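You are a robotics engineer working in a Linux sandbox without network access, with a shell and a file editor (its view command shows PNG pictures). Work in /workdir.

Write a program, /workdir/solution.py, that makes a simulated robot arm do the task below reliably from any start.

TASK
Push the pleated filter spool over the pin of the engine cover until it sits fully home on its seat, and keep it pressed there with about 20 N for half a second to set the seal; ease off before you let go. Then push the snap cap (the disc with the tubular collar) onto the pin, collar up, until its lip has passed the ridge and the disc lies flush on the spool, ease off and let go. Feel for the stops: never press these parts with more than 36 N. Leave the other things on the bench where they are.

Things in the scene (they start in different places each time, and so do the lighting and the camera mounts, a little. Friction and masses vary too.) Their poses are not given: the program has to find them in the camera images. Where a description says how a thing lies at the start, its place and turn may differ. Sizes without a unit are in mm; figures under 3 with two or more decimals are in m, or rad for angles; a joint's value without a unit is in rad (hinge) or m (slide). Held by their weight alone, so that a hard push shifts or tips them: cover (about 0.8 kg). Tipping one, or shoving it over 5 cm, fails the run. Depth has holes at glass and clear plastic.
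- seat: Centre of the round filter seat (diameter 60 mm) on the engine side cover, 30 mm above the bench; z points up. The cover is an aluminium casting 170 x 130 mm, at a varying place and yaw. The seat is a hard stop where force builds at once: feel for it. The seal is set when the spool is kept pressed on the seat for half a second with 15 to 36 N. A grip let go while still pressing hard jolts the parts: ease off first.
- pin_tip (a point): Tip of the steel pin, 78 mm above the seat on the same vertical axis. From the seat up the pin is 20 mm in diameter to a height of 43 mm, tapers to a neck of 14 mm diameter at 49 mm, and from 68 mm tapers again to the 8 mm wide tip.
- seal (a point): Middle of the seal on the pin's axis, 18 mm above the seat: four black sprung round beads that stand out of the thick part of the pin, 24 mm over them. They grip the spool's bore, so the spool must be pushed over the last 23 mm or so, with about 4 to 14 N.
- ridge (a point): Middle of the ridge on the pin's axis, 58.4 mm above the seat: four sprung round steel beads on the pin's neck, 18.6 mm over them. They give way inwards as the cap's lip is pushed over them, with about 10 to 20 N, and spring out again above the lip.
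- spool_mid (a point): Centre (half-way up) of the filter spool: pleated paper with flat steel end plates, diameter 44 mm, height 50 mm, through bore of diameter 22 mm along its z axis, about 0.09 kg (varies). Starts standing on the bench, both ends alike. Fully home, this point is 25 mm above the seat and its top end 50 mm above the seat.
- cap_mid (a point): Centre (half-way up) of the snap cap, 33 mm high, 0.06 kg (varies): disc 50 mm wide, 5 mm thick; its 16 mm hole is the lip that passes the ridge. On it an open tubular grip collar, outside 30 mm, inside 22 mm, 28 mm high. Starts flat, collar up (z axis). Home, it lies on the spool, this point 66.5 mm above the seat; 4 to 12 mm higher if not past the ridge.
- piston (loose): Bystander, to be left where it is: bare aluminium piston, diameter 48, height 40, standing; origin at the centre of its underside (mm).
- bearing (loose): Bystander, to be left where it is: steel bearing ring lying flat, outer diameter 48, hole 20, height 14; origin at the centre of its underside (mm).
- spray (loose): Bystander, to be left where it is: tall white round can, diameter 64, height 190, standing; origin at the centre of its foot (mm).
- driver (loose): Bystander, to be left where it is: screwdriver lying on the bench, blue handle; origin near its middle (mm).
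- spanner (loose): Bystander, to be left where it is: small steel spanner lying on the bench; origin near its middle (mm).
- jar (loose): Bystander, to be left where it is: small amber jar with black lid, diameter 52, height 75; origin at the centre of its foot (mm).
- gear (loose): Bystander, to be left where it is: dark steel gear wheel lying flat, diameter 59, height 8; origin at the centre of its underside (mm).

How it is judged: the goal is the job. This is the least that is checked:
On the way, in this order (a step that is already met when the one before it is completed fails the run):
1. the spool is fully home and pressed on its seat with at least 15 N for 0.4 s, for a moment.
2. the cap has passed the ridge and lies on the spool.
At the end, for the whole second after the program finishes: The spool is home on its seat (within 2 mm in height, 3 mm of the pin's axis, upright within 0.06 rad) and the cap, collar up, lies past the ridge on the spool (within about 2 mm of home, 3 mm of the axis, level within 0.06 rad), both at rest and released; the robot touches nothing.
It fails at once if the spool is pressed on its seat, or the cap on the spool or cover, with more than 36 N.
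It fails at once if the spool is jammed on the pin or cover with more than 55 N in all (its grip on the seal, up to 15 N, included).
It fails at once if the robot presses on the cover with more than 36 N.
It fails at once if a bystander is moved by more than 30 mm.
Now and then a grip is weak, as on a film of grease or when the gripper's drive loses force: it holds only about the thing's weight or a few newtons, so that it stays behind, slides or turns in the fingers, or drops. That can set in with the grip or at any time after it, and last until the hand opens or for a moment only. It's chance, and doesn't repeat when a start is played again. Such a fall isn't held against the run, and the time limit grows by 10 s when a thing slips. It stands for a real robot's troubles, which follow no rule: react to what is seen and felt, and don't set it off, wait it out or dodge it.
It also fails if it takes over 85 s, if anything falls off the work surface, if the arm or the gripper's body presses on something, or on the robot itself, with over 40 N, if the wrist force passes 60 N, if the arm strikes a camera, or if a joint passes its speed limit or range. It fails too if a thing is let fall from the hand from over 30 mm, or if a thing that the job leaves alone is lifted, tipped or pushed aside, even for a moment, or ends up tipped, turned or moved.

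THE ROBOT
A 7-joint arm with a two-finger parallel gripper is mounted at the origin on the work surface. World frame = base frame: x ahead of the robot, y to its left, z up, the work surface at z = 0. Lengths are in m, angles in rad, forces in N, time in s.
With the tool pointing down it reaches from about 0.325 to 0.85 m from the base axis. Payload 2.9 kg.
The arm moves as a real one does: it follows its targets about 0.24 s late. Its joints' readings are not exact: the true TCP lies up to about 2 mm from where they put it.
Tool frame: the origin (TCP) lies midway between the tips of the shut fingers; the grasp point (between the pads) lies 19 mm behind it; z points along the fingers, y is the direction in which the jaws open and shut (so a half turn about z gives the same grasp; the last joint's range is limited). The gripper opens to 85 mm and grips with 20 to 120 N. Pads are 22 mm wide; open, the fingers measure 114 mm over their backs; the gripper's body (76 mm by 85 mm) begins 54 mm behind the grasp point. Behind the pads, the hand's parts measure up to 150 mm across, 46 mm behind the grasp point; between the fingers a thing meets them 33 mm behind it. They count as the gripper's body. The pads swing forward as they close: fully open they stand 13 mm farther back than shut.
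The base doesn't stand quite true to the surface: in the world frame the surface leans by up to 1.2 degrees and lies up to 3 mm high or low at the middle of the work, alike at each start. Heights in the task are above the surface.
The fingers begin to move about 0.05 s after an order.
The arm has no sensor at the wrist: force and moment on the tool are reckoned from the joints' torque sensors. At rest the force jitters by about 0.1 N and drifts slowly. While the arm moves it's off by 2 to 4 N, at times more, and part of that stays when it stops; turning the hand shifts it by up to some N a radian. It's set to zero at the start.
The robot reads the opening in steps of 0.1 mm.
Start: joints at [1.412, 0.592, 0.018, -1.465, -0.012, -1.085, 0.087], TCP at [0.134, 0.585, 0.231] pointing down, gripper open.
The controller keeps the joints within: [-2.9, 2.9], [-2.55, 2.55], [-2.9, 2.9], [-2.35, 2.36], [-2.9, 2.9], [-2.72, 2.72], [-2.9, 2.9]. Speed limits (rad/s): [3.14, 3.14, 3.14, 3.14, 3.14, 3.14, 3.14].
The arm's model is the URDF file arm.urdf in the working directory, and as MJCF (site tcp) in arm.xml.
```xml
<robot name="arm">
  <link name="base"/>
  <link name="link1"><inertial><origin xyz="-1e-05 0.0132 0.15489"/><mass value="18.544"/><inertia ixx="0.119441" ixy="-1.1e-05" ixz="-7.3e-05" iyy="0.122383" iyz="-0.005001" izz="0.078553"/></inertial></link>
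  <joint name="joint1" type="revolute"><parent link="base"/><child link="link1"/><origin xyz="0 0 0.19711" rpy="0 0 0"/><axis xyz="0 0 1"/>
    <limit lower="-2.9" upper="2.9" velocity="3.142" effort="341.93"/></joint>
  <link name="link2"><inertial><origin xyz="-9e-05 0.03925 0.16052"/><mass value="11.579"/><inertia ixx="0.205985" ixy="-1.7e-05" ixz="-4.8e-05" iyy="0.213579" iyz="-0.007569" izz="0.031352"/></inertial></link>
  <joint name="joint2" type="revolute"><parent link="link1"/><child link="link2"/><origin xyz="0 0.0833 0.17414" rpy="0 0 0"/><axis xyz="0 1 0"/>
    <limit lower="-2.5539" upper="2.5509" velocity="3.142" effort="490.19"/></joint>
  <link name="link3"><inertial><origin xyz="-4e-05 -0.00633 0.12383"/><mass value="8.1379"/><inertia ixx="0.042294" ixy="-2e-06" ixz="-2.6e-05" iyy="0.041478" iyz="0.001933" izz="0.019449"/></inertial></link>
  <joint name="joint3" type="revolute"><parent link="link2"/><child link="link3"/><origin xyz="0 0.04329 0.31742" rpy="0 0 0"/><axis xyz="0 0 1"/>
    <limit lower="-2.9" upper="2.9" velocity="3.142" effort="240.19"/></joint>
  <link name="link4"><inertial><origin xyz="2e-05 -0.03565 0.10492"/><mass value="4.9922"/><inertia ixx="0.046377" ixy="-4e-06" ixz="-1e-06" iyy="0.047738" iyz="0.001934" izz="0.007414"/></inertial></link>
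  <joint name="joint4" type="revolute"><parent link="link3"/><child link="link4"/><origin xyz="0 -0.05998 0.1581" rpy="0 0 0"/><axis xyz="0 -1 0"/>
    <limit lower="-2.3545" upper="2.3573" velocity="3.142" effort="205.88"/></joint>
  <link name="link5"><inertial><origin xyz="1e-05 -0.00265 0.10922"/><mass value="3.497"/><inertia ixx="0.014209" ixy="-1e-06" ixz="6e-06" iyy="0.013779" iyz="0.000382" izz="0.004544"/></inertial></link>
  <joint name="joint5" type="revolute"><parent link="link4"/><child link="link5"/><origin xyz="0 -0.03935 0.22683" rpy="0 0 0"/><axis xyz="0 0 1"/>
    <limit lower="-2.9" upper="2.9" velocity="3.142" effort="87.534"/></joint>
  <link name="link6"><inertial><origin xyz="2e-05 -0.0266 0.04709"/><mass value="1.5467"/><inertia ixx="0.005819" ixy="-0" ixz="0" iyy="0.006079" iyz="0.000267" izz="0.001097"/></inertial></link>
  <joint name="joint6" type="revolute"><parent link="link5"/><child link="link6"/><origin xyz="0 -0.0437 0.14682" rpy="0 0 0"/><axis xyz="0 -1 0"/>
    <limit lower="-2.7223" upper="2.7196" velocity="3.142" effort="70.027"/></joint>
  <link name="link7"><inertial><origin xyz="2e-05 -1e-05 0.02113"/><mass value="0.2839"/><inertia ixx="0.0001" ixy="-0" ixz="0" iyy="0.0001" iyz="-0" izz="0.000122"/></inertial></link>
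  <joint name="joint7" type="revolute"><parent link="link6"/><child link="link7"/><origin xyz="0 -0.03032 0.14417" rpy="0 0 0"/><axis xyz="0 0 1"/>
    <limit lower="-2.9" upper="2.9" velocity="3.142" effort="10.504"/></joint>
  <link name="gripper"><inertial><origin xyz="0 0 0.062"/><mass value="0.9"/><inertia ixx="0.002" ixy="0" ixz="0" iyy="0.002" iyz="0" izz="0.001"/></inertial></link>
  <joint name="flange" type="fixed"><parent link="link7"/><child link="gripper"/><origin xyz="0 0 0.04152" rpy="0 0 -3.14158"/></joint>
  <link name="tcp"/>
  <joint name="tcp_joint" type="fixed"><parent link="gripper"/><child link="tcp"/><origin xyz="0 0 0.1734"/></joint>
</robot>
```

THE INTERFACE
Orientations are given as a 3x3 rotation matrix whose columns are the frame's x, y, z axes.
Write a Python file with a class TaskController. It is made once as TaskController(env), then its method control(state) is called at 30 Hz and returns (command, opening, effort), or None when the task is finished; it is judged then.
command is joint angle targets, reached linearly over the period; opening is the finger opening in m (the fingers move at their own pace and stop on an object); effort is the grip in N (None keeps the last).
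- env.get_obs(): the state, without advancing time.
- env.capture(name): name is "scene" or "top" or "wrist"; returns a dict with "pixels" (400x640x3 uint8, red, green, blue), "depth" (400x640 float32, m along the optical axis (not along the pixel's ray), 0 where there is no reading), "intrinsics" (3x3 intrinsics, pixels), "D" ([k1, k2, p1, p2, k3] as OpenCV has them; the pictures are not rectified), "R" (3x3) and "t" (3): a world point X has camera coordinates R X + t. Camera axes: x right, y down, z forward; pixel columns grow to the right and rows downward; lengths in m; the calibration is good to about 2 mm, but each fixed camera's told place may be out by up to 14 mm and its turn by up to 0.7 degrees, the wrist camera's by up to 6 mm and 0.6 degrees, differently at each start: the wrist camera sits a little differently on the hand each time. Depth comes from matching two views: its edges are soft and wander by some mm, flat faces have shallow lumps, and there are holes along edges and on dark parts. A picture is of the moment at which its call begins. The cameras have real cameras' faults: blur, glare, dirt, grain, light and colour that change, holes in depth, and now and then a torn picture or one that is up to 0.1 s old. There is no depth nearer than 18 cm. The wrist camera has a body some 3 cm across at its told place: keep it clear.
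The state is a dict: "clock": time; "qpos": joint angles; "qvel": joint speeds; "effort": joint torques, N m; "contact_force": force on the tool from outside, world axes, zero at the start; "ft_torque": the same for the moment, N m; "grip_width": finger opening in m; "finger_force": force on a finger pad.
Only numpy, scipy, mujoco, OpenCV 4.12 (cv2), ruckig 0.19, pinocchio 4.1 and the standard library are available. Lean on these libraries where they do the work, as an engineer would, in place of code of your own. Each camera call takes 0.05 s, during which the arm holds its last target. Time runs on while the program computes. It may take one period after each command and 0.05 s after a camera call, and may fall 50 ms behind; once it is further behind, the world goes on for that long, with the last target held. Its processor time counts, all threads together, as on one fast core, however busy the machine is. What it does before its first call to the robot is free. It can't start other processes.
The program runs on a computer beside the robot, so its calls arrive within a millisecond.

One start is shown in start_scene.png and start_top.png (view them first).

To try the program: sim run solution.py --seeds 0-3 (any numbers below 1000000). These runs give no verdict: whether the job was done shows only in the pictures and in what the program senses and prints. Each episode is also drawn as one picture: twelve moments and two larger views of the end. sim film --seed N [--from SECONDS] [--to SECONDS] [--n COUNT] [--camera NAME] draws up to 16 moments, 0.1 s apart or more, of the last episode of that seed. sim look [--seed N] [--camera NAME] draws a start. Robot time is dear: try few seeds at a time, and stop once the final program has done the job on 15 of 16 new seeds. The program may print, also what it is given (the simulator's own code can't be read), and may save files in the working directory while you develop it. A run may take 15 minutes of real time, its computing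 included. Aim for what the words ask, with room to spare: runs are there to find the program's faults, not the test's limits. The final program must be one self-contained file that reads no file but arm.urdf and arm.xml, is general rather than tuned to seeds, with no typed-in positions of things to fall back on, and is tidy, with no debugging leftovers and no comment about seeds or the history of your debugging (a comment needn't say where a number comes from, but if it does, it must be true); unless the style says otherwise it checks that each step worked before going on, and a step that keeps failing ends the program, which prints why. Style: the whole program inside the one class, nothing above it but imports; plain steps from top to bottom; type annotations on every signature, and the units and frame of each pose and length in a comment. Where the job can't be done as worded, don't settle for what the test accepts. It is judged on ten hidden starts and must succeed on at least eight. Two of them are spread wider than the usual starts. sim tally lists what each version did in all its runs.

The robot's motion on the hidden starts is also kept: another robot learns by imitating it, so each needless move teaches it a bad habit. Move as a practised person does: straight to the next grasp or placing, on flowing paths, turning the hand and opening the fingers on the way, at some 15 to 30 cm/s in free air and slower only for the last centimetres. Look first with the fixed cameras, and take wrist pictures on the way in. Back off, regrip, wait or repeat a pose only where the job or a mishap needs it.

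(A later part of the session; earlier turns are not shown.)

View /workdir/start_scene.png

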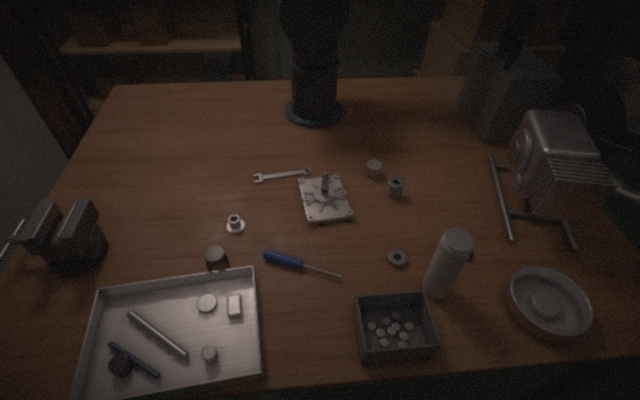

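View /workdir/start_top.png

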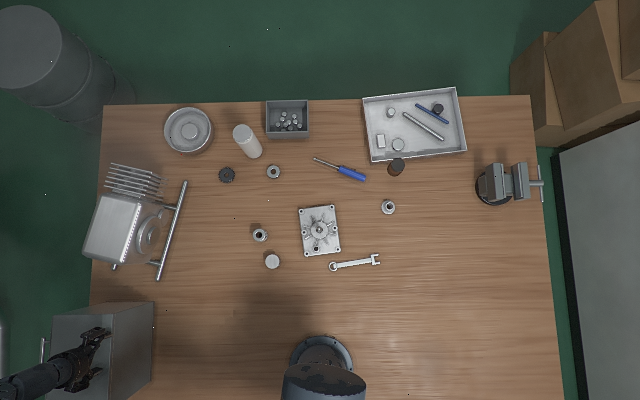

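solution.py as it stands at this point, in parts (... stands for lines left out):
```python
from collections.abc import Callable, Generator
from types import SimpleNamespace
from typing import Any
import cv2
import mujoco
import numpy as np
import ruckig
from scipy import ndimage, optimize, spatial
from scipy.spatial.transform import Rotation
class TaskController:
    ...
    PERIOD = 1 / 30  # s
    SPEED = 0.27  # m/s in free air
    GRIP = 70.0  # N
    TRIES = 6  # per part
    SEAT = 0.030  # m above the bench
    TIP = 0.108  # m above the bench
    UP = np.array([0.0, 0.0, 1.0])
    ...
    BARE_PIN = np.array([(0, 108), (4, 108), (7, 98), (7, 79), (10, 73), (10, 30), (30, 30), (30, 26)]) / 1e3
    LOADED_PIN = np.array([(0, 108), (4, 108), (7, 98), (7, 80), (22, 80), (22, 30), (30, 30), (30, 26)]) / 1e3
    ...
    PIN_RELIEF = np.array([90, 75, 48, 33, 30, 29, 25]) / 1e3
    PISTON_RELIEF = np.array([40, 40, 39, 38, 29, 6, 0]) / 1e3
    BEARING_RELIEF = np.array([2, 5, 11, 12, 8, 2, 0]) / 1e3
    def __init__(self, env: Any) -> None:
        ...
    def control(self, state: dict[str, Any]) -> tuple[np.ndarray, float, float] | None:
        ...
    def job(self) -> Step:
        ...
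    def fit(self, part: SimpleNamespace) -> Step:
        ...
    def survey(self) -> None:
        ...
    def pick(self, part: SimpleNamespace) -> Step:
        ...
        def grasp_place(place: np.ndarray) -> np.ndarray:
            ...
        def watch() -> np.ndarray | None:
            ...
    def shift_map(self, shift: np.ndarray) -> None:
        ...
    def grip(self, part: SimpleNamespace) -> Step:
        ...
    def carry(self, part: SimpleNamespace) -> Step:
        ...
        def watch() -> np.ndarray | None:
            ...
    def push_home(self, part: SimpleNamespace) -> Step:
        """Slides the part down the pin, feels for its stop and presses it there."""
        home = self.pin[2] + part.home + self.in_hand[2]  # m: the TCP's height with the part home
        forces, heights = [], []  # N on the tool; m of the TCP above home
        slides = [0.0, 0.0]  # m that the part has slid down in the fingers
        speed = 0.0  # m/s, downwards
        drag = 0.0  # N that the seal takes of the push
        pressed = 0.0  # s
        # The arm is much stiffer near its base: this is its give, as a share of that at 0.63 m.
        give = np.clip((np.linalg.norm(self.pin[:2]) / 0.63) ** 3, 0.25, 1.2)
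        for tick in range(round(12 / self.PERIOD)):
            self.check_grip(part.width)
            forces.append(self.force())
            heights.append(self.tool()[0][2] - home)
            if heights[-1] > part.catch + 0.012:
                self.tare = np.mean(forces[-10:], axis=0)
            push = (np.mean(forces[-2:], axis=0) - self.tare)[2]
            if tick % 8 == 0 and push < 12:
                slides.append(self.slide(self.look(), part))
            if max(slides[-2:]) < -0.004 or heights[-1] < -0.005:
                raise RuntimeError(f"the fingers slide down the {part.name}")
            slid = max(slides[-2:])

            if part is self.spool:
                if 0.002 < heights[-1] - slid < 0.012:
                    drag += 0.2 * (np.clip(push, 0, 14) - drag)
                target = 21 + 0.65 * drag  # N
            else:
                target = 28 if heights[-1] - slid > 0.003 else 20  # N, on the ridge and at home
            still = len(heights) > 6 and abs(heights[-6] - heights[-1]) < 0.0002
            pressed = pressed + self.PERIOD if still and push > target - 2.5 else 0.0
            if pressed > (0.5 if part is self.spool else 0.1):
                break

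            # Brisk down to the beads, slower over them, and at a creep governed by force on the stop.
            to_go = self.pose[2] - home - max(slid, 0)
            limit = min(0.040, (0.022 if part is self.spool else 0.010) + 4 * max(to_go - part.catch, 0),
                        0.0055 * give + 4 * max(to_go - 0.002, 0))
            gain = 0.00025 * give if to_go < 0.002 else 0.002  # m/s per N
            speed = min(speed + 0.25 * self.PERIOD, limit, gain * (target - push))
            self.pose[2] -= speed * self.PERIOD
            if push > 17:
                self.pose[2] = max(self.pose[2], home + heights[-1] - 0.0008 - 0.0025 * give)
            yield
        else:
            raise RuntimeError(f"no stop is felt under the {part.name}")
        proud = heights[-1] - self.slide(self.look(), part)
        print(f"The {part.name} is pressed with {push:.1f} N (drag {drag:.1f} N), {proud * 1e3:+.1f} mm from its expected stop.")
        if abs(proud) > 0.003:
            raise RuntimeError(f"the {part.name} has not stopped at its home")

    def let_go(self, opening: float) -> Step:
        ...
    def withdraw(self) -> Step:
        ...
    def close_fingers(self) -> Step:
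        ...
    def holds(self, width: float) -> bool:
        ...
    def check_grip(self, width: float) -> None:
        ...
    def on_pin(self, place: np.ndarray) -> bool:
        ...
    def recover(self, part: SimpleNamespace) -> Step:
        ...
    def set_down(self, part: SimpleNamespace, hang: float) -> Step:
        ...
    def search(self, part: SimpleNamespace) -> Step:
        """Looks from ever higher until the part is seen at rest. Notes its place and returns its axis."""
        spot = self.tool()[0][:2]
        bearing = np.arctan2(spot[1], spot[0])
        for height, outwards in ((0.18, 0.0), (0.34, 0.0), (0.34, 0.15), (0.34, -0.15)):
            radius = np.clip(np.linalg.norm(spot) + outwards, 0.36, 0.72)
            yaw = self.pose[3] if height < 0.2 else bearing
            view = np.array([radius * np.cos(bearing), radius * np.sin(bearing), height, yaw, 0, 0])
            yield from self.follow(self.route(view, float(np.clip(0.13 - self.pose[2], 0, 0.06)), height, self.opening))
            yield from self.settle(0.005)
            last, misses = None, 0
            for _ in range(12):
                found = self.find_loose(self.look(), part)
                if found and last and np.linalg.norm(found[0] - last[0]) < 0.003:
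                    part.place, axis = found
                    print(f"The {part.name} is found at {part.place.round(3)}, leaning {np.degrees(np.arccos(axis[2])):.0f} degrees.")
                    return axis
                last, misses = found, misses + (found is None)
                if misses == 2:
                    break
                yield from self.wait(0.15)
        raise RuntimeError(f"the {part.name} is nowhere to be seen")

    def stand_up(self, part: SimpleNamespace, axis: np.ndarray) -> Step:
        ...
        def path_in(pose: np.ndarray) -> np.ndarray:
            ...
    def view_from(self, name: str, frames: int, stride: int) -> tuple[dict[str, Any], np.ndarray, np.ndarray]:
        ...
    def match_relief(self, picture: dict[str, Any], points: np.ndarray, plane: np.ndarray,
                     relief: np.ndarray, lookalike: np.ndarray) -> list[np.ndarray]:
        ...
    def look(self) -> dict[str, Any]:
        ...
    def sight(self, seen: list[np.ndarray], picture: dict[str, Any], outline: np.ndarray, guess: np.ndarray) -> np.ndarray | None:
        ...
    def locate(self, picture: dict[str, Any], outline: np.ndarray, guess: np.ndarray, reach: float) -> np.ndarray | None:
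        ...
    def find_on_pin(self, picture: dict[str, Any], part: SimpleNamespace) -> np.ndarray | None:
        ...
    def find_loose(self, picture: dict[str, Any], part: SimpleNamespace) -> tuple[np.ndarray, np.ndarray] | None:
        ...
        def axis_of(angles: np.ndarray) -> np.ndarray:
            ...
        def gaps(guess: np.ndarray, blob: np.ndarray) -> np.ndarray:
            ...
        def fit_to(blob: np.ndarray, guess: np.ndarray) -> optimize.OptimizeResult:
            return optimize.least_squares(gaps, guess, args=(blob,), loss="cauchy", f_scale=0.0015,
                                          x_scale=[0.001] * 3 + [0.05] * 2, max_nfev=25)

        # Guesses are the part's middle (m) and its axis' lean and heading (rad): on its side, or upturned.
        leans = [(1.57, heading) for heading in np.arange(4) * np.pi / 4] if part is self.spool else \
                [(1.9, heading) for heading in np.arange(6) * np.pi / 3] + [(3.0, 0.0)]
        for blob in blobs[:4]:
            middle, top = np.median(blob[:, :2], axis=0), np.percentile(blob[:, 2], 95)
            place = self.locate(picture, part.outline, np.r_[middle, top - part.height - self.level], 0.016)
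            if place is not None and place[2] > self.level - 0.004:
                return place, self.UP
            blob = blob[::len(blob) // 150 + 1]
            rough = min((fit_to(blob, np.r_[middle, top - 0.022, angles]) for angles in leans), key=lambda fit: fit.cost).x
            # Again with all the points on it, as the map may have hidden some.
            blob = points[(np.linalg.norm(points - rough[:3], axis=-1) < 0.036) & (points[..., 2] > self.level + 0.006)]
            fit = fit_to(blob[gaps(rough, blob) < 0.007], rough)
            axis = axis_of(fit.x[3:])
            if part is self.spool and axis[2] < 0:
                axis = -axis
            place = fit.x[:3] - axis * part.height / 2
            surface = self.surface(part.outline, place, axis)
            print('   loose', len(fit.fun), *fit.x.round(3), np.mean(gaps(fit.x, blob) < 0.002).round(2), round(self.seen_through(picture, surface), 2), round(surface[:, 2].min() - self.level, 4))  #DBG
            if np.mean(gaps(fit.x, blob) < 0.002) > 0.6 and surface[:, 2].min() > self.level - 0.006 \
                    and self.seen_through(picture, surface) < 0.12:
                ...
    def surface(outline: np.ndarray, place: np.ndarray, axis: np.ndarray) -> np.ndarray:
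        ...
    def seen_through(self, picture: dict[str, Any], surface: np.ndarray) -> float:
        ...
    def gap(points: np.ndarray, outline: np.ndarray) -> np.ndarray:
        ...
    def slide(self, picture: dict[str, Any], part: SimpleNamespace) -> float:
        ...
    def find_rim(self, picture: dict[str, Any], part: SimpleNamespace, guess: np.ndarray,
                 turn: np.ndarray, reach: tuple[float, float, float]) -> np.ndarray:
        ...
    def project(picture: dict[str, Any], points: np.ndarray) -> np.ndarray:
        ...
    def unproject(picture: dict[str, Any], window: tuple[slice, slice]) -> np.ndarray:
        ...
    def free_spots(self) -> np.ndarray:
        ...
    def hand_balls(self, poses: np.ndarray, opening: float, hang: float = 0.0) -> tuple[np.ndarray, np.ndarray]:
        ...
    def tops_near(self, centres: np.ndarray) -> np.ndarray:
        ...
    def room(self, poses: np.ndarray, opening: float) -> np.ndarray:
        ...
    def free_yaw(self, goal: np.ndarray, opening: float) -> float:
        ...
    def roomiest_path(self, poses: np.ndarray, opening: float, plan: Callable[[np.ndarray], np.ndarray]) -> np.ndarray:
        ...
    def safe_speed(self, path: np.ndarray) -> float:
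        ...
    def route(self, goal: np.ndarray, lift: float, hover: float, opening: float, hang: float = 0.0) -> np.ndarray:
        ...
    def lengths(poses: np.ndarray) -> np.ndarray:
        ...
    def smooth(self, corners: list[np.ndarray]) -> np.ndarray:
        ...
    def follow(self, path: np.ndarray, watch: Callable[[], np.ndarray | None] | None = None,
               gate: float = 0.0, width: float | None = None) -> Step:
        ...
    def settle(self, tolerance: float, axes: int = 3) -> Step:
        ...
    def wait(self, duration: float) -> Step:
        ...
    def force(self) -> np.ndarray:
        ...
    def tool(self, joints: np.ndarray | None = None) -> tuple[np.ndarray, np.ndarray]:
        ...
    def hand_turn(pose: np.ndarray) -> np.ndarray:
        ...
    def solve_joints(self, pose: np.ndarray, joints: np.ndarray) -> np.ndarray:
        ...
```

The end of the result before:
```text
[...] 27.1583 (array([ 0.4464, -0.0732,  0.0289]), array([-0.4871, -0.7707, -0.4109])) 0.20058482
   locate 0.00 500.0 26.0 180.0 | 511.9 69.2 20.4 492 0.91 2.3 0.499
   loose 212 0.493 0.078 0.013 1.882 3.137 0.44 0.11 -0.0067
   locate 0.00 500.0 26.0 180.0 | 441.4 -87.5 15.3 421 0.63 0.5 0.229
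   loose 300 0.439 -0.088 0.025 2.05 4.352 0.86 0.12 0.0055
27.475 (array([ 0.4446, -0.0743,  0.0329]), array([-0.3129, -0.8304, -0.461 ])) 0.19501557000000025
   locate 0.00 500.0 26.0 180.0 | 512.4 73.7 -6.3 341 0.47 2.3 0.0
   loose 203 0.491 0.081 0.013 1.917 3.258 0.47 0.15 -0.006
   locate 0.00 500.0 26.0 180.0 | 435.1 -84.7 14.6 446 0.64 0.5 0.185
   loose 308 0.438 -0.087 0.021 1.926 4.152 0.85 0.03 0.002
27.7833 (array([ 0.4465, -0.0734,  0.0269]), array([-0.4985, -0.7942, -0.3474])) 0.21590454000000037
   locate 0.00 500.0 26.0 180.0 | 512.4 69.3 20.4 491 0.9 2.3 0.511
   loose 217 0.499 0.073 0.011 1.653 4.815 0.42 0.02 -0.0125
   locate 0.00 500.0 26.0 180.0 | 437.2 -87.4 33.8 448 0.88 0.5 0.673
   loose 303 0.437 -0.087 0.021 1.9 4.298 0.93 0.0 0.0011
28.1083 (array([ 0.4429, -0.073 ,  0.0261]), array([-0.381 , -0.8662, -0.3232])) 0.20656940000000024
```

```bash
cd /workdir; cat > e7.py <<'E'
exec(open('ed.py').read())
R("np.mean(gaps(fit.x, blob) < 0.002) > 0.6","np.mean(gaps(fit.x, blob) < 0.002) > 0.7")
R("self.seen_through(picture, surface) < 0.12","self.seen_through(picture, surface) < 0.2")
R("last[0]) < 0.003","last[0]) < 0.004")
R("last, misses = found, misses + (found is None)","last, misses = found or last, misses + (found is None)")
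R("if misses == 2:","if misses == 3:")
R("proud = heights[-1] - self.slide(self.look(), part)","proud = heights[-1] - np.median([*slides[-2:], self.slide(self.look(), part)])")
save()
E
python e7.py; cp solution.py dbg_solution.py; grep -v '#DBG' dbg_solution.py > solution.py; cat solution.py; awk 'length>125' solution.py | wc -l
```

```text
from collections.abc import Callable, Generator
from types import SimpleNamespace
from typing import Any

import cv2
import mujoco
import numpy as np
import ruckig
from scipy import ndimage, optimize, spatial
from scipy.spatial.transform import Rotation


class TaskController:
    """Presses the filter spool onto the cover's pin, then snaps the cap on.

    Units are m, rad, N and s. Unless a comment says otherwise, places are in the bench
    frame: the world frame leant so that z is the height above the work surface.
    A pose is the TCP's [x, y, z, yaw, pitch, roll]; with all angles zero the hand points
    down and its camera is towards +x. An outline is the (radius, height) polyline of a
    round thing, in m from the centre of its underside.
    Steps are generators that yield once per control period. A step that went wrong
    raises RuntimeError.
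    """

    Step = Generator[None, None, Any]

    PERIOD = 1 / 30  # s
    SPEED = 0.27  # m/s in free air
    GRIP = 70.0  # N
    TRIES = 6  # per part
    SEAT = 0.030  # m above the bench
    TIP = 0.108  # m above the bench
    UP = np.array([0.0, 0.0, 1.0])

    # Outlines of the pin on its seat, from the bench up: bare, and with the spool home.
    BARE_PIN = np.array([(0, 108), (4, 108), (7, 98), (7, 79), (10, 73), (10, 30), (30, 30), (30, 26)]) / 1e3
    LOADED_PIN = np.array([(0, 108), (4, 108), (7, 98), (7, 80), (22, 80), (22, 30), (30, 30), (30, 26)]) / 1e3
    # A relief is a thing's height (m) in the top camera's soft depth, in 5 mm rings about its axis.
    PIN_RELIEF = np.array([90, 75, 48, 33, 30, 29, 25]) / 1e3
    PISTON_RELIEF = np.array([40, 40, 39, 38, 29, 6, 0]) / 1e3
    BEARING_RELIEF = np.array([2, 5, 11, 12, 8, 2, 0]) / 1e3

    def __init__(self, env: Any) -> None:
        self.env = env
        self.model = mujoco.MjModel.from_xml_path("arm.xml")
        self.data = mujoco.MjData(self.model)
        # Lengths in m. width: where it is gripped; rim: radii of the two edges of its top face;
        # hold: fingertips above its underside; home: its underside above the bench when fitted;
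        # catch: how far above home the sprung beads meet it; pin: what it is put onto.
        self.spool = SimpleNamespace(
            name="spool", height=0.050, width=0.044, rim=(0.011, 0.0215), hold=0.023,
            home=self.SEAT, catch=0.023, pin=self.BARE_PIN, lookalike=self.PISTON_RELIEF,
            outline=np.array([(11, 0), (11, 50), (22, 50), (22, 0), (11, 0)]) / 1e3,
            relief=np.array([12, 20, 42, 44, 21, 2, 0]) / 1e3)
        self.cap = SimpleNamespace(
            name="cap", height=0.033, width=0.030, rim=(0.011, 0.0145), hold=0.014,
            home=self.SEAT + 0.050, catch=0.012, pin=self.LOADED_PIN, lookalike=self.BEARING_RELIEF,
            outline=np.array([(8, 0), (8, 5), (11, 5), (11, 33), (15, 33), (15, 5), (25, 5), (25, 0), (8, 0)]) / 1e3,
            relief=np.array([4, 12, 20, 11, 4, 1, 0]) / 1e3)
        self.lean = np.eye(3)  # rotation, world from bench
        self.origin = np.zeros(3)  # m, world: the bench frame's origin
        self.mount = (np.zeros(3), np.eye(3))  # the TCP's place (m) and rotation in the wrist camera's frame
        self.clutter = np.zeros((0, 3))  # m: tops of everything that stands on the bench
        self.obstacles = self.clutter  # the same without the part being fitted
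        self.pin = np.zeros(3)  # m: the bench under the pin's axis
        self.level = 0.0  # m: the bench's height as the wrist camera sees it
        self.in_hand = np.zeros(3)  # m, tool frame: the held part's underside, as the wrist camera sees it
        self.rim_in_hand = np.zeros(3)  # m, tool frame: where its top face was seen on gripping
        self.tare = np.zeros(3)  # N: the force reading with nothing touched
        self.firm_at = 0.0  # s: when the fingers last pressed firmly
        self.pose = np.zeros(6)  # commanded pose
        self.opening = 0.085  # m, commanded
        self.state = env.get_obs()
        self.joints = np.array(self.state["qpos"])  # rad, commanded
        self.steps = self.job()

    def control(self, state: dict[str, Any]) -> tuple[np.ndarray, float, float] | None:
        self.state = state
        if state["finger_force"] > self.GRIP / 4:
            self.firm_at = state["clock"]
        try:
            next(self.steps)
        except StopIteration:
            return None
        except RuntimeError as reason:
            print(f"Stopped: {reason}.")
            return None
        self.joints = self.solve_joints(self.pose, self.joints)
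        return self.joints, self.opening, self.GRIP

    # ------------------------------------------------------------------ the job

    def job(self) -> Step:
        self.survey()
        yield from self.fit(self.spool)
        yield from self.fit(self.cap)
        print(f"Done after {self.state['clock']:.1f} s.")

    def fit(self, part: SimpleNamespace) -> Step:
        """Takes one part from the bench to its home on the pin, trying again after a mishap."""
        for attempt in range(self.TRIES):
            try:
                if attempt:
                    yield from self.recover(part)
                yield from self.pick(part)
                if not self.on_pin(part.place):
                    yield from self.carry(part)
                yield from self.push_home(part)
                yield from self.let_go(part.width + 0.024)
                if part is self.cap:
                    yield from self.withdraw()
                fitted = self.surface(part.outline, self.pin * [1, 1, 0] + part.home * self.UP, self.UP)
                self.clutter = np.vstack([self.obstacles, fitted[fitted[:, 2] > part.home + part.height - 0.001][::3]])
                return
            except RuntimeError as mishap:
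                print(f"Mishap at {self.state['clock']:.1f} s: {mishap}.")
        if self.on_pin(self.pose[:3]):
            yield from self.let_go(0.085)
        raise RuntimeError(f"the {part.name} is not fitted after {self.TRIES} tries")

    def survey(self) -> None:
        """Finds the bench, the pin, the parts and the clutter with the fixed cameras."""
        _, _, other_plane = self.view_from("scene", frames=1, stride=3)
        picture, points, plane = self.view_from("top", frames=3, stride=1)
        wrist = self.env.capture("wrist")
        position, turn = self.tool()  # still in the world frame
        self.mount = (wrist["R"] @ position + wrist["t"], wrist["R"] @ turn)
        slope = (plane[:2] + other_plane[:2]) / 2
        self.lean = Rotation.from_rotvec([slope[1], -slope[0], 0]).as_matrix()
        self.pin = self.match_relief(picture, points, plane, self.PIN_RELIEF, self.PISTON_RELIEF)[0]
        self.origin = np.array([0, 0, -slope @ self.pin[:2]])
        for part in (self.spool, self.cap):
            # Centres of its underside (m): where it may start, best guess first, and where it was last seen.
            part.starts = self.match_relief(picture, points, plane, part.relief, part.lookalike)
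            part.place = None
        position, turn = self.tool()
        self.pose = np.r_[position, Rotation.from_matrix(turn * [1, -1, -1]).as_euler("ZYX")]

        # The highest point of each 1 cm cell, without the robot: its foot and what is above its fingertips.
        points[..., 2] = cv2.medianBlur(points[..., 2].astype(np.float32), 3)
        tops = points[(picture["depth"] > 0) & (points[..., 2] > 0.012) & (points[..., 2] < position[2] + 0.025)]
        radius = np.linalg.norm(tops[:, :2], axis=1)
        tops = tops[(radius > 0.2) & (radius < 1.1)]
        tops = tops[np.argsort(-tops[:, 2])]
        cells = np.round(tops[:, :2] / 0.01) @ [1000, 1]
        self.clutter = np.vstack([tops[np.unique(cells, return_index=True)[1]], self.pin + self.TIP * self.UP])
        print(f"Seen from above: pin {self.pin[:2].round(3)}, spool {self.spool.starts[0][:2].round(3)}, "
              f"cap {self.cap.starts[0][:2].round(3)}.")

    def pick(self, part: SimpleNamespace) -> Step:
        """Reaches for the standing part, correcting by wrist pictures on the way, and grips it."""
        first = part.place is None
        guess = part.starts[0] if first else part.place - self.level * self.UP
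        if first:
            self.obstacles = self.clutter[np.linalg.norm(self.clutter[:, :2] - guess[:2], axis=1) > 0.042]
        opening = part.width + 0.026
        goal = np.r_[guess + part.hold * self.UP, 0, 0, 0]
        goal[3] = self.free_yaw(goal, opening)
        seen: list[np.ndarray] = []

        def grasp_place(place: np.ndarray) -> np.ndarray:
            # Half of the level is put down to the camera, and the last grip showed its sideways error.
            return place - self.hand_turn(goal) @ [0, self.in_hand[1], part.hold - self.level / 2]

        def watch() -> np.ndarray | None:
            self.opening = opening
            if self.tool()[0][2] < guess[2] + part.height + 0.025:
                return None
            place = self.sight(seen, self.look(), part.outline, guess)
            if place is None:
                return None
            part.place = place
            return grasp_place(place) - goal[:3]

        goal[:3] = grasp_place(guess + self.level * self.UP)
        hover = guess[2] + part.height + 0.08
        path = self.route(goal, 0.04 if first else 0.0, hover, opening)
        yield from self.follow(path, watch, hover - goal[2] - 0.025)
        if first and part is self.spool:
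            self.shift_map(part.place - guess)
        yield from self.settle(0.003)
        yield from self.grip(part)

    def shift_map(self, shift: np.ndarray) -> None:
        """Moves all that the top camera found by its error (m), which the wrist camera has shown."""
        shift = shift * [1, 1, 0]
        self.clutter, self.obstacles, self.pin = self.clutter + shift, self.obstacles + shift, self.pin + shift
        for part in (self.spool, self.cap):
            part.starts = [start + shift for start in part.starts]

    def grip(self, part: SimpleNamespace) -> Step:
        """Closes the fingers on the part and measures where it sits between them."""
        self.tare = self.force()
        before = self.find_rim(self.look(), part, part.place + part.height * self.UP, np.eye(3), (0.004, 0.004, 0))
        yield from self.close_fingers()
        self.check_grip(part.width)
        picture = self.look()
        position, turn = picture["tool"]
        after = self.find_rim(picture, part, before, turn, (0.004, 0.010, 0))
        # The fingers centre the part. The wrist camera's own error stays in this offset,
        # and so cancels against the same error in the place of the pin.
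        self.in_hand = (part.place + after - before - position) @ turn
        self.rim_in_hand = (after - position) @ turn
        print(f"The {part.name} is gripped, {self.state['grip_width'] * 1e3:.1f} mm wide, "
              f"at {(self.in_hand * 1e3).round(1)} mm in the hand.")

    def carry(self, part: SimpleNamespace) -> Step:
        """Brings the held part to just over the pin's tip, correcting by wrist pictures on the way."""
        hang = self.in_hand[2]  # m of the part below the fingertips
        guess = self.pin * [1, 1, 0]
        goal = np.r_[guess + (part.home + hang) * self.UP, 0, 0, 0]
        goal[3] = self.free_yaw(goal, part.width + 0.024)
        above = (self.TIP + 0.019) * self.UP - self.hand_turn(goal) @ self.in_hand
        goal[:3] = guess + self.level * self.UP + above
        seen: list[np.ndarray] = []
        slides = [0.0]

        def watch() -> np.ndarray | None:
            picture = self.look()
            slides.append(self.slide(picture, part))
            if min(np.abs(slides[-2:])) > 0.002:
                raise RuntimeError(f"the {part.name} has shifted in the fingers")
            place = self.sight(seen, picture, part.pin, guess)
            if place is None:
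                return None
            self.pin = place
            return place + above - goal[:3]

        path = self.route(goal, 0.05, goal[2] + 0.015, part.width, hang)
        yield from self.follow(path, watch, width=part.width)
        yield from self.settle(0.004, axes=2)

    def push_home(self, part: SimpleNamespace) -> Step:
        """Slides the part down the pin, feels for its stop and presses it there."""
        home = self.pin[2] + part.home + self.in_hand[2]  # m: the TCP's height with the part home
        forces, heights = [], []  # N on the tool; m of the TCP above home
        slides = [0.0, 0.0]  # m that the part has slid down in the fingers
        speed = 0.0  # m/s, downwards
        drag = 0.0  # N that the seal takes of the push
        pressed = 0.0  # s
        # The arm is much stiffer near its base: this is its give, as a share of that at 0.63 m.
        give = np.clip((np.linalg.norm(self.pin[:2]) / 0.63) ** 3, 0.25, 1.2)
        for tick in range(round(12 / self.PERIOD)):
            self.check_grip(part.width)
            forces.append(self.force())
            heights.append(self.tool()[0][2] - home)
            if heights[-1] > part.catch + 0.012:
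                self.tare = np.mean(forces[-10:], axis=0)
            push = (np.mean(forces[-2:], axis=0) - self.tare)[2]
            if tick % 8 == 0 and push < 12:
                slides.append(self.slide(self.look(), part))
            if max(slides[-2:]) < -0.004 or heights[-1] < -0.005:
                raise RuntimeError(f"the fingers slide down the {part.name}")
            slid = max(slides[-2:])

            if part is self.spool:
                if 0.002 < heights[-1] - slid < 0.012:
                    drag += 0.2 * (np.clip(push, 0, 14) - drag)
                target = 21 + 0.65 * drag  # N
            else:
                target = 28 if heights[-1] - slid > 0.003 else 20  # N, on the ridge and at home
            still = len(heights) > 6 and abs(heights[-6] - heights[-1]) < 0.0002
            pressed = pressed + self.PERIOD if still and push > target - 2.5 else 0.0
            if pressed > (0.5 if part is self.spool else 0.1):
                break

            # Brisk down to the beads, slower over them, and at a creep governed by force on the stop.
            to_go = self.pose[2] - home - max(slid, 0)
            limit = min(0.040, (0.022 if part is self.spool else 0.010) + 4 * max(to_go - part.catch, 0),
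                        0.0055 * give + 4 * max(to_go - 0.002, 0))
            gain = 0.00025 * give if to_go < 0.002 else 0.002  # m/s per N
            speed = min(speed + 0.25 * self.PERIOD, limit, gain * (target - push))
            self.pose[2] -= speed * self.PERIOD
            if push > 17:
                self.pose[2] = max(self.pose[2], home + heights[-1] - 0.0008 - 0.0025 * give)
            yield
        else:
            raise RuntimeError(f"no stop is felt under the {part.name}")
        proud = heights[-1] - np.median([*slides[-2:], self.slide(self.look(), part)])
        print(f"The {part.name} is pressed with {push:.1f} N (drag {drag:.1f} N), {proud * 1e3:+.1f} mm from its expected stop.")
< truncated lines 281-610 >
...arest, self.project(picture, surface)[None].astype(np.float32), None, cv2.INTER_NEAREST)[0]
        behind = seen - (surface @ picture["R"][2] + picture["t"][2]) > 0.006
        return behind.sum() / max((seen > 0).sum(), 1)

    @staticmethod
    def gap(points: np.ndarray, outline: np.ndarray) -> np.ndarray:
        """Distances (m) of points (m, in the thing's own frame) from its surface."""
        radius = np.hypot(points[..., 0], points[..., 1])[..., None] - outline[:-1, 0]
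        height = points[..., 2:] - outline[:-1, 1]
        wide, tall = np.diff(outline, axis=0).T
        along = np.clip((radius * wide + height * tall) / (wide**2 + tall**2), 0, 1)
        return np.sqrt(((radius - along * wide) ** 2 + (height - along * tall) ** 2).min(axis=-1))

    def slide(self, picture: dict[str, Any], part: SimpleNamespace) -> float:
        """How far (m) the held part has slid towards the fingertips since it was gripped."""
        position, turn = picture["tool"]
        gripped = position + turn @ self.rim_in_hand
        rim = self.find_rim(picture, part, gripped, turn, (0, 0, 0.024))
        return (rim - gripped) @ turn[:, 2]

    def find_rim(self, picture: dict[str, Any], part: SimpleNamespace, guess: np.ndarray,
                 turn: np.ndarray, reach: tuple[float, float, float]) -> np.ndarray:
        """Centre (m) of the part's top face, from its two round edges in the colour picture. The face is square
        to the z axis of the rotation turn, and within reach (m, along turn's axes) of the guess (m)."""
        grey = cv2.GaussianBlur(np.sqrt(cv2.cvtColor(picture["pixels"], cv2.COLOR_RGB2GRAY), dtype=np.float32), (0, 0), 0.8)
        angles = np.linspace(0, 2 * np.pi, 40, endpoint=False)
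        circle = np.c_[np.cos(angles), np.sin(angles)] @ turn[:, :2].T
        # For each edge, one circle on the face and one beside it.
        inner, outer = part.rim
        circles = np.array([inner + 0.0007, inner - 0.0007, outer - 0.0007, outer + 0.0007])[:, None, None] * circle
        for spans, step in ((reach, 0.001), (np.minimum(reach, 0.001), 0.00025)):
            tried = guess + np.mgrid[tuple(slice(-span, span + 1e-6, step) for span in spans)].reshape(3, -1).T @ turn.T
            pixels = self.project(picture, tried[:, None] + circles.reshape(-1, 3)).astype(np.float32)
            shades = cv2.remap(grey, pixels, None, cv2.INTER_LINEAR).reshape(-1, 2, 2, len(angles))
            contrast = np.sqrt(abs(shades[:, :, 0] - shades[:, :, 1]) + 0.05).mean(axis=(1, 2))
            guess = tried[contrast.argmax()]
        return guess

    @staticmethod
    def project(picture: dict[str, Any], points: np.ndarray) -> np.ndarray:
        """Pixels (column, row) of points (m, in the frame of the picture's R and t), for a lens without distortion."""
        rays = (points @ picture["R"].T + picture["t"]) @ picture["intrinsics"].T
        return rays[..., :2] / rays[..., 2:]

    @staticmethod
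    def unproject(picture: dict[str, Any], window: tuple[slice, slice]) -> np.ndarray:
        """Points (m, in the frame of the picture's R and t) of a window of pixels. Holes lie at the camera."""
        pixels = np.dstack(np.mgrid[window][::-1]).astype(np.float32)
        rays = cv2.undistortPoints(pixels.reshape(-1, 1, 2), picture["intrinsics"], np.array(picture["D"]))
        depth = picture["depth"][window][..., None]
        return (np.dstack([rays.reshape(pixels.shape) * depth, depth]) - picture["t"]) @ picture["R"]

    # ------------------------------------------------------------------ planning

    def free_spots(self) -> np.ndarray:
        """Places (m) on the bench, in easy reach and well clear of everything on it, the nearest to the hand first."""
        spots = np.mgrid[0.3:0.7:0.02, -0.36:0.37:0.02].reshape(2, -1).T
        spots = np.vstack([self.pose[:2], spots[abs(np.linalg.norm(spots, axis=1) - 0.53) < 0.12]])
        clear = spatial.KDTree(self.obstacles[:, :2]).query(spots)[0]
        spots = spots[clear >= min(0.075, clear.max())]
        return np.c_[spots, np.zeros(len(spots))][np.argsort(np.linalg.norm(spots - self.pose[:2], axis=1))]

    def hand_balls(self, poses: np.ndarray, opening: float, hang: float = 0.0) -> tuple[np.ndarray, np.ndarray]:
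        """Centres (m, per pose) and radii (m) of balls that cover the hand, and a held part
        that hangs (m) beyond the fingertips."""
        # Tool frame, m: centre and radius.
        balls = [(0, 0, hang - 0.018, 0.030) if hang else (0, 0, -0.012, 0.012),
                 (0.078, 0, -0.143, 0.024), (0.045, 0, -0.150, 0.030),  # camera
                 (0, 0, -0.200, 0.050), (0, 0, -0.290, 0.060), (0, 0, -0.360, 0.075)]  # wrist
        for side in (-1, 1):
            balls += [(0, side * (opening / 2 + 0.005), -0.010, 0.013), (0, side * (opening / 2 + 0.008), -0.034, 0.016),
                      (0, side * (0.040 + 0.2 * opening), -0.065, 0.020), (0, side * 0.020, -0.105, 0.042)]
        balls = np.array(balls)
        return poses[:, None, :3] + balls[:, :3] @ self.hand_turn(poses).transpose(0, 2, 1), balls[:, 3]

    def tops_near(self, centres: np.ndarray) -> np.ndarray:
        """The obstacle tops (m) that the balls at these centres (m) may come near."""
        low, high = centres[..., :2].min(axis=(0, 1)) - 0.09, centres[..., :2].max(axis=(0, 1)) + 0.09
        return self.obstacles[((self.obstacles[:, :2] > low) & (self.obstacles[:, :2] < high)).all(axis=1)]

    def room(self, poses: np.ndarray, opening: float) -> np.ndarray:
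        """The hand's clearance (m) at each pose, counted up to 2 cm. The pin between the fingers doesn't count."""
        centres, radii = self.hand_balls(poses, opening)
        tops = self.tops_near(centres)
        offsets = centres[:, :, None] - tops[np.linalg.norm(tops[:, :2] - self.pin[:2], axis=1) > 0.032 * self.on_pin(poses[0])]
        offsets[..., 2] = np.maximum(offsets[..., 2], 0)
        return (np.linalg.norm(offsets, axis=-1) - radii[:, None]).min(axis=(1, 2), initial=0.02)

    def free_yaw(self, goal: np.ndarray, opening: float) -> float:
        """The yaw that keeps the hand at the goal pose clear of its neighbours with the least turn of the wrist."""
        twists = np.linspace(-2, 2, 41)
        twist = self.pose[3] - np.arctan2(self.pose[1], self.pose[0])
        poses = np.tile(goal, (len(twists), 1))
        poses[:, 3] = np.arctan2(goal[1], goal[0]) + twists
        return poses[np.argmax(self.room(poses, opening) - 0.002 * abs(twists - twist) - 0.003 * abs(twists)), 3]

    def roomiest_path(self, poses: np.ndarray, opening: float, plan: Callable[[np.ndarray], np.ndarray]) -> np.ndarray:
        """The planned path to the clearest of the poses that the joints can follow."""
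        room = self.room(poses, opening)
        effort = np.linalg.norm((poses - self.pose)[:, :4] * [3, 3, 3, 1], axis=1)
        for choice in np.argsort(0.002 * effort - room):
            if room[choice] > -0.004:
                path = plan(poses[choice])
                if self.safe_speed(path):
                    return path
        raise RuntimeError("the hand has no way to stand the part up")

    def safe_speed(self, path: np.ndarray) -> float:
        """The speed (m/s) along the path at which no joint turns faster than 2 rad/s.
        Zero if it takes a joint to the end of its range or straightens the elbow or the wrist."""
        joints = [self.joints]
        for pose in (*path[::5], path[-1]):  # 1 cm apart
            joints.append(self.solve_joints(pose, joints[-1]))
            if (abs(joints[-1]) > self.model.jnt_range[:, 1] - 0.01).any() or joints[-1][[3, 5]].max() > -0.1:
                return 0.0
        return min(self.SPEED, 2.0 * 0.01 / (np.abs(np.diff(joints, axis=0)).max() + 1e-6))

    def route(self, goal: np.ndarray, lift: float, hover: float, opening: float, hang: float = 0.0) -> np.ndarray:
        """Poses that rise by lift (m), pass over whatever is in the way, and come down to the goal pose
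        from the height hover (m). The opening (m) and a held part's hang (m) give the hand's size."""
        share = np.linspace(0, 1, 30)
        poses = self.pose + share[:, None] * (goal - self.pose)
        poses[:, 3:] = self.pose[3:] + np.clip(share / 0.75, 0, 1)[:, None] * (goal - self.pose)[3:]
        radius = np.linalg.norm(poses[:, :2], axis=1, keepdims=True)
        poses[:, :2] *= np.maximum(radius, min(0.42, radius[0, 0], radius[-1, 0])) / radius
        centres, radii = self.hand_balls(poses, opening, hang)
        x, y, z = np.moveaxis(self.tops_near(centres) - centres[:, :, None], -1, 0)
        square = (radii[:, None] + 0.024) ** 2 - x**2 - y**2
        floor = poses[:, 2] + np.where(square > 0, z + np.sqrt(abs(square)), -1).max(axis=(1, 2), initial=-1)
        floor[0] = max(floor[0], self.pose[2] + lift)
        floor[-1] = max(floor[-1], hover)
        # A taut line over the floor.
        for first in range(len(share) - 1):
            floor[first + 1] = floor[first] + ((floor[first + 1:] - floor[first]) / np.arange(1, len(share) - first)).max()
        poses[:, 2] = floor
        return self.smooth([self.pose, *poses, goal])

    @staticmethod
    def lengths(poses: np.ndarray) -> np.ndarray:
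        """Distance (m) along a list of poses, a turn of 1 rad counting as 0.17 m."""
        steps = np.linalg.norm(np.diff(poses, axis=0) * [1, 1, 1, 0.17, 0.17, 0.17], axis=1)
        return np.r_[0, np.cumsum(steps + 1e-9)]

    def smooth(self, corners: list[np.ndarray]) -> np.ndarray:
        """Poses 2 mm apart along the corner poses, the corners rounded and the ends kept."""
        lengths = self.lengths(np.array(corners))
        marks = np.linspace(0, lengths[-1], int(lengths[-1] / 0.002) + 2)
        poses = np.array([np.interp(marks, lengths, column) for column in np.transpose(corners)]).T
        padded = np.pad(poses, ((40, 40), (0, 0)), mode="reflect", reflect_type="odd")
        return ndimage.gaussian_filter1d(padded, 9, axis=0)[40:-40]

    # ------------------------------------------------------------------ moving

    def follow(self, path: np.ndarray, watch: Callable[[], np.ndarray | None] | None = None,
               gate: float = 0.0, width: float | None = None) -> Step:
        """Runs along the path's poses. Over the last stretch, watch is asked now and then
        for a shift (m) of the path; until it has given one, the hand keeps gate (m) short of the end. A grip of the given
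        width (m) is checked throughout. On a mishap the hand brakes before the error is passed on."""
        speed = self.safe_speed(path)
        if not speed:
            raise RuntimeError("the way is out of the arm's reach")
        lengths = self.lengths(path)
        end = lengths[-1]
        # Four degrees of freedom: the distance along the path and the shift.
        generator, motion, trajectory = ruckig.Ruckig(4), ruckig.InputParameter(4), ruckig.Trajectory(4)
        motion.synchronization = ruckig.Synchronization.No
        motion.max_velocity = [speed, 0.08, 0.08, 0.08]
        motion.max_acceleration = [0.6, 0.4, 0.4, 0.4]
        motion.max_jerk = [4.0] * 4
        motion.target_position = [max(end - gate, 0), 0, 0, 0]
        clock = self.env.get_obs()["clock"]
        next_look, give_up = clock, clock + end / speed + 2.0
        sure, mishap = watch is None, None
        while True:
            left = end - motion.current_position[0]
            try:
                if width and not mishap:
                    self.check_grip(width)
                if watch and not mishap and left < gate + 0.22 and (left > 0.002 or not sure) and clock >= next_look:
                    next_look = clock + 0.18
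                    shift = watch()
                    if shift is not None:
                        sure = True
                        motion.target_position = [end, *shift]
                    elif not sure and clock > give_up:
                        raise RuntimeError("the wrist camera does not show what the hand is going to")
            except RuntimeError as error:
                mishap = error
                motion.control_interface = ruckig.ControlInterface.Velocity
                motion.max_acceleration, motion.max_jerk = [1.2] * 4, [12.0] * 4
            now = self.env.get_obs()["clock"] + self.PERIOD
            elapsed, clock = min(now - clock, 0.12), now
            generator.calculate(motion, trajectory)
            position, motion.current_velocity, motion.current_acceleration = trajectory.at_time(elapsed)
            motion.current_position = position
            self.pose = np.array([np.interp(position[0], lengths, column) for column in path.T])
            self.pose[:3] += position[1:]
            yield
            if trajectory.duration <= elapsed and mishap:
                raise mishap
            if trajectory.duration <= elapsed and sure:
                return

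    def settle(self, tolerance: float, axes: int = 3) -> Step:
        """Lets the arm come within tolerance (m) of its commanded place, in x and y or in all three axes."""
        for _ in range(30):
            if np.linalg.norm((self.tool()[0] - self.pose[:3])[:axes]) < tolerance:
                return
            yield

    def wait(self, duration: float) -> Step:
        for _ in range(round(duration / self.PERIOD)):
            yield

    def force(self) -> np.ndarray:
        """Force (N) on the tool."""
        return self.state["contact_force"] @ self.lean

    def tool(self, joints: np.ndarray | None = None) -> tuple[np.ndarray, np.ndarray]:
        """The TCP's place (m) and rotation at the given joint angles, or at the measured ones."""
        self.data.qpos[:] = self.state["qpos"] if joints is None else joints
        mujoco.mj_kinematics(self.model, self.data)
        site = self.data.site("tcp")
        return (site.xpos - self.origin) @ self.lean, self.lean.T @ site.xmat.reshape(3, 3)

    @staticmethod
    def hand_turn(pose: np.ndarray) -> np.ndarray:
        """The tool's rotation at a pose, or at each of several."""
        return Rotation.from_euler("ZYX", pose[..., 3:]).as_matrix() * [1, -1, -1]

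    def solve_joints(self, pose: np.ndarray, joints: np.ndarray) -> np.ndarray:
        """Joint angles for a pose, next to the given ones. The third joint is kept still, so the elbow stays up."""
        goal_turn = self.hand_turn(pose)
        jacobian = np.zeros((6, 7))
        for _ in range(3):
            position, turn = self.tool(joints)
            mujoco.mj_comPos(self.model, self.data)
            mujoco.mj_jacSite(self.model, self.data, jacobian[:3], jacobian[3:], self.data.site("tcp").id)
            jacobian[:, 2] = 0
            error = np.r_[self.lean @ (pose[:3] - position), self.lean @ Rotation.from_matrix(goal_turn @ turn.T).as_rotvec()]
            joints = joints + jacobian.T @ np.linalg.solve(jacobian @ jacobian.T + 1e-5 * np.eye(6), error)
        return joints
7
```

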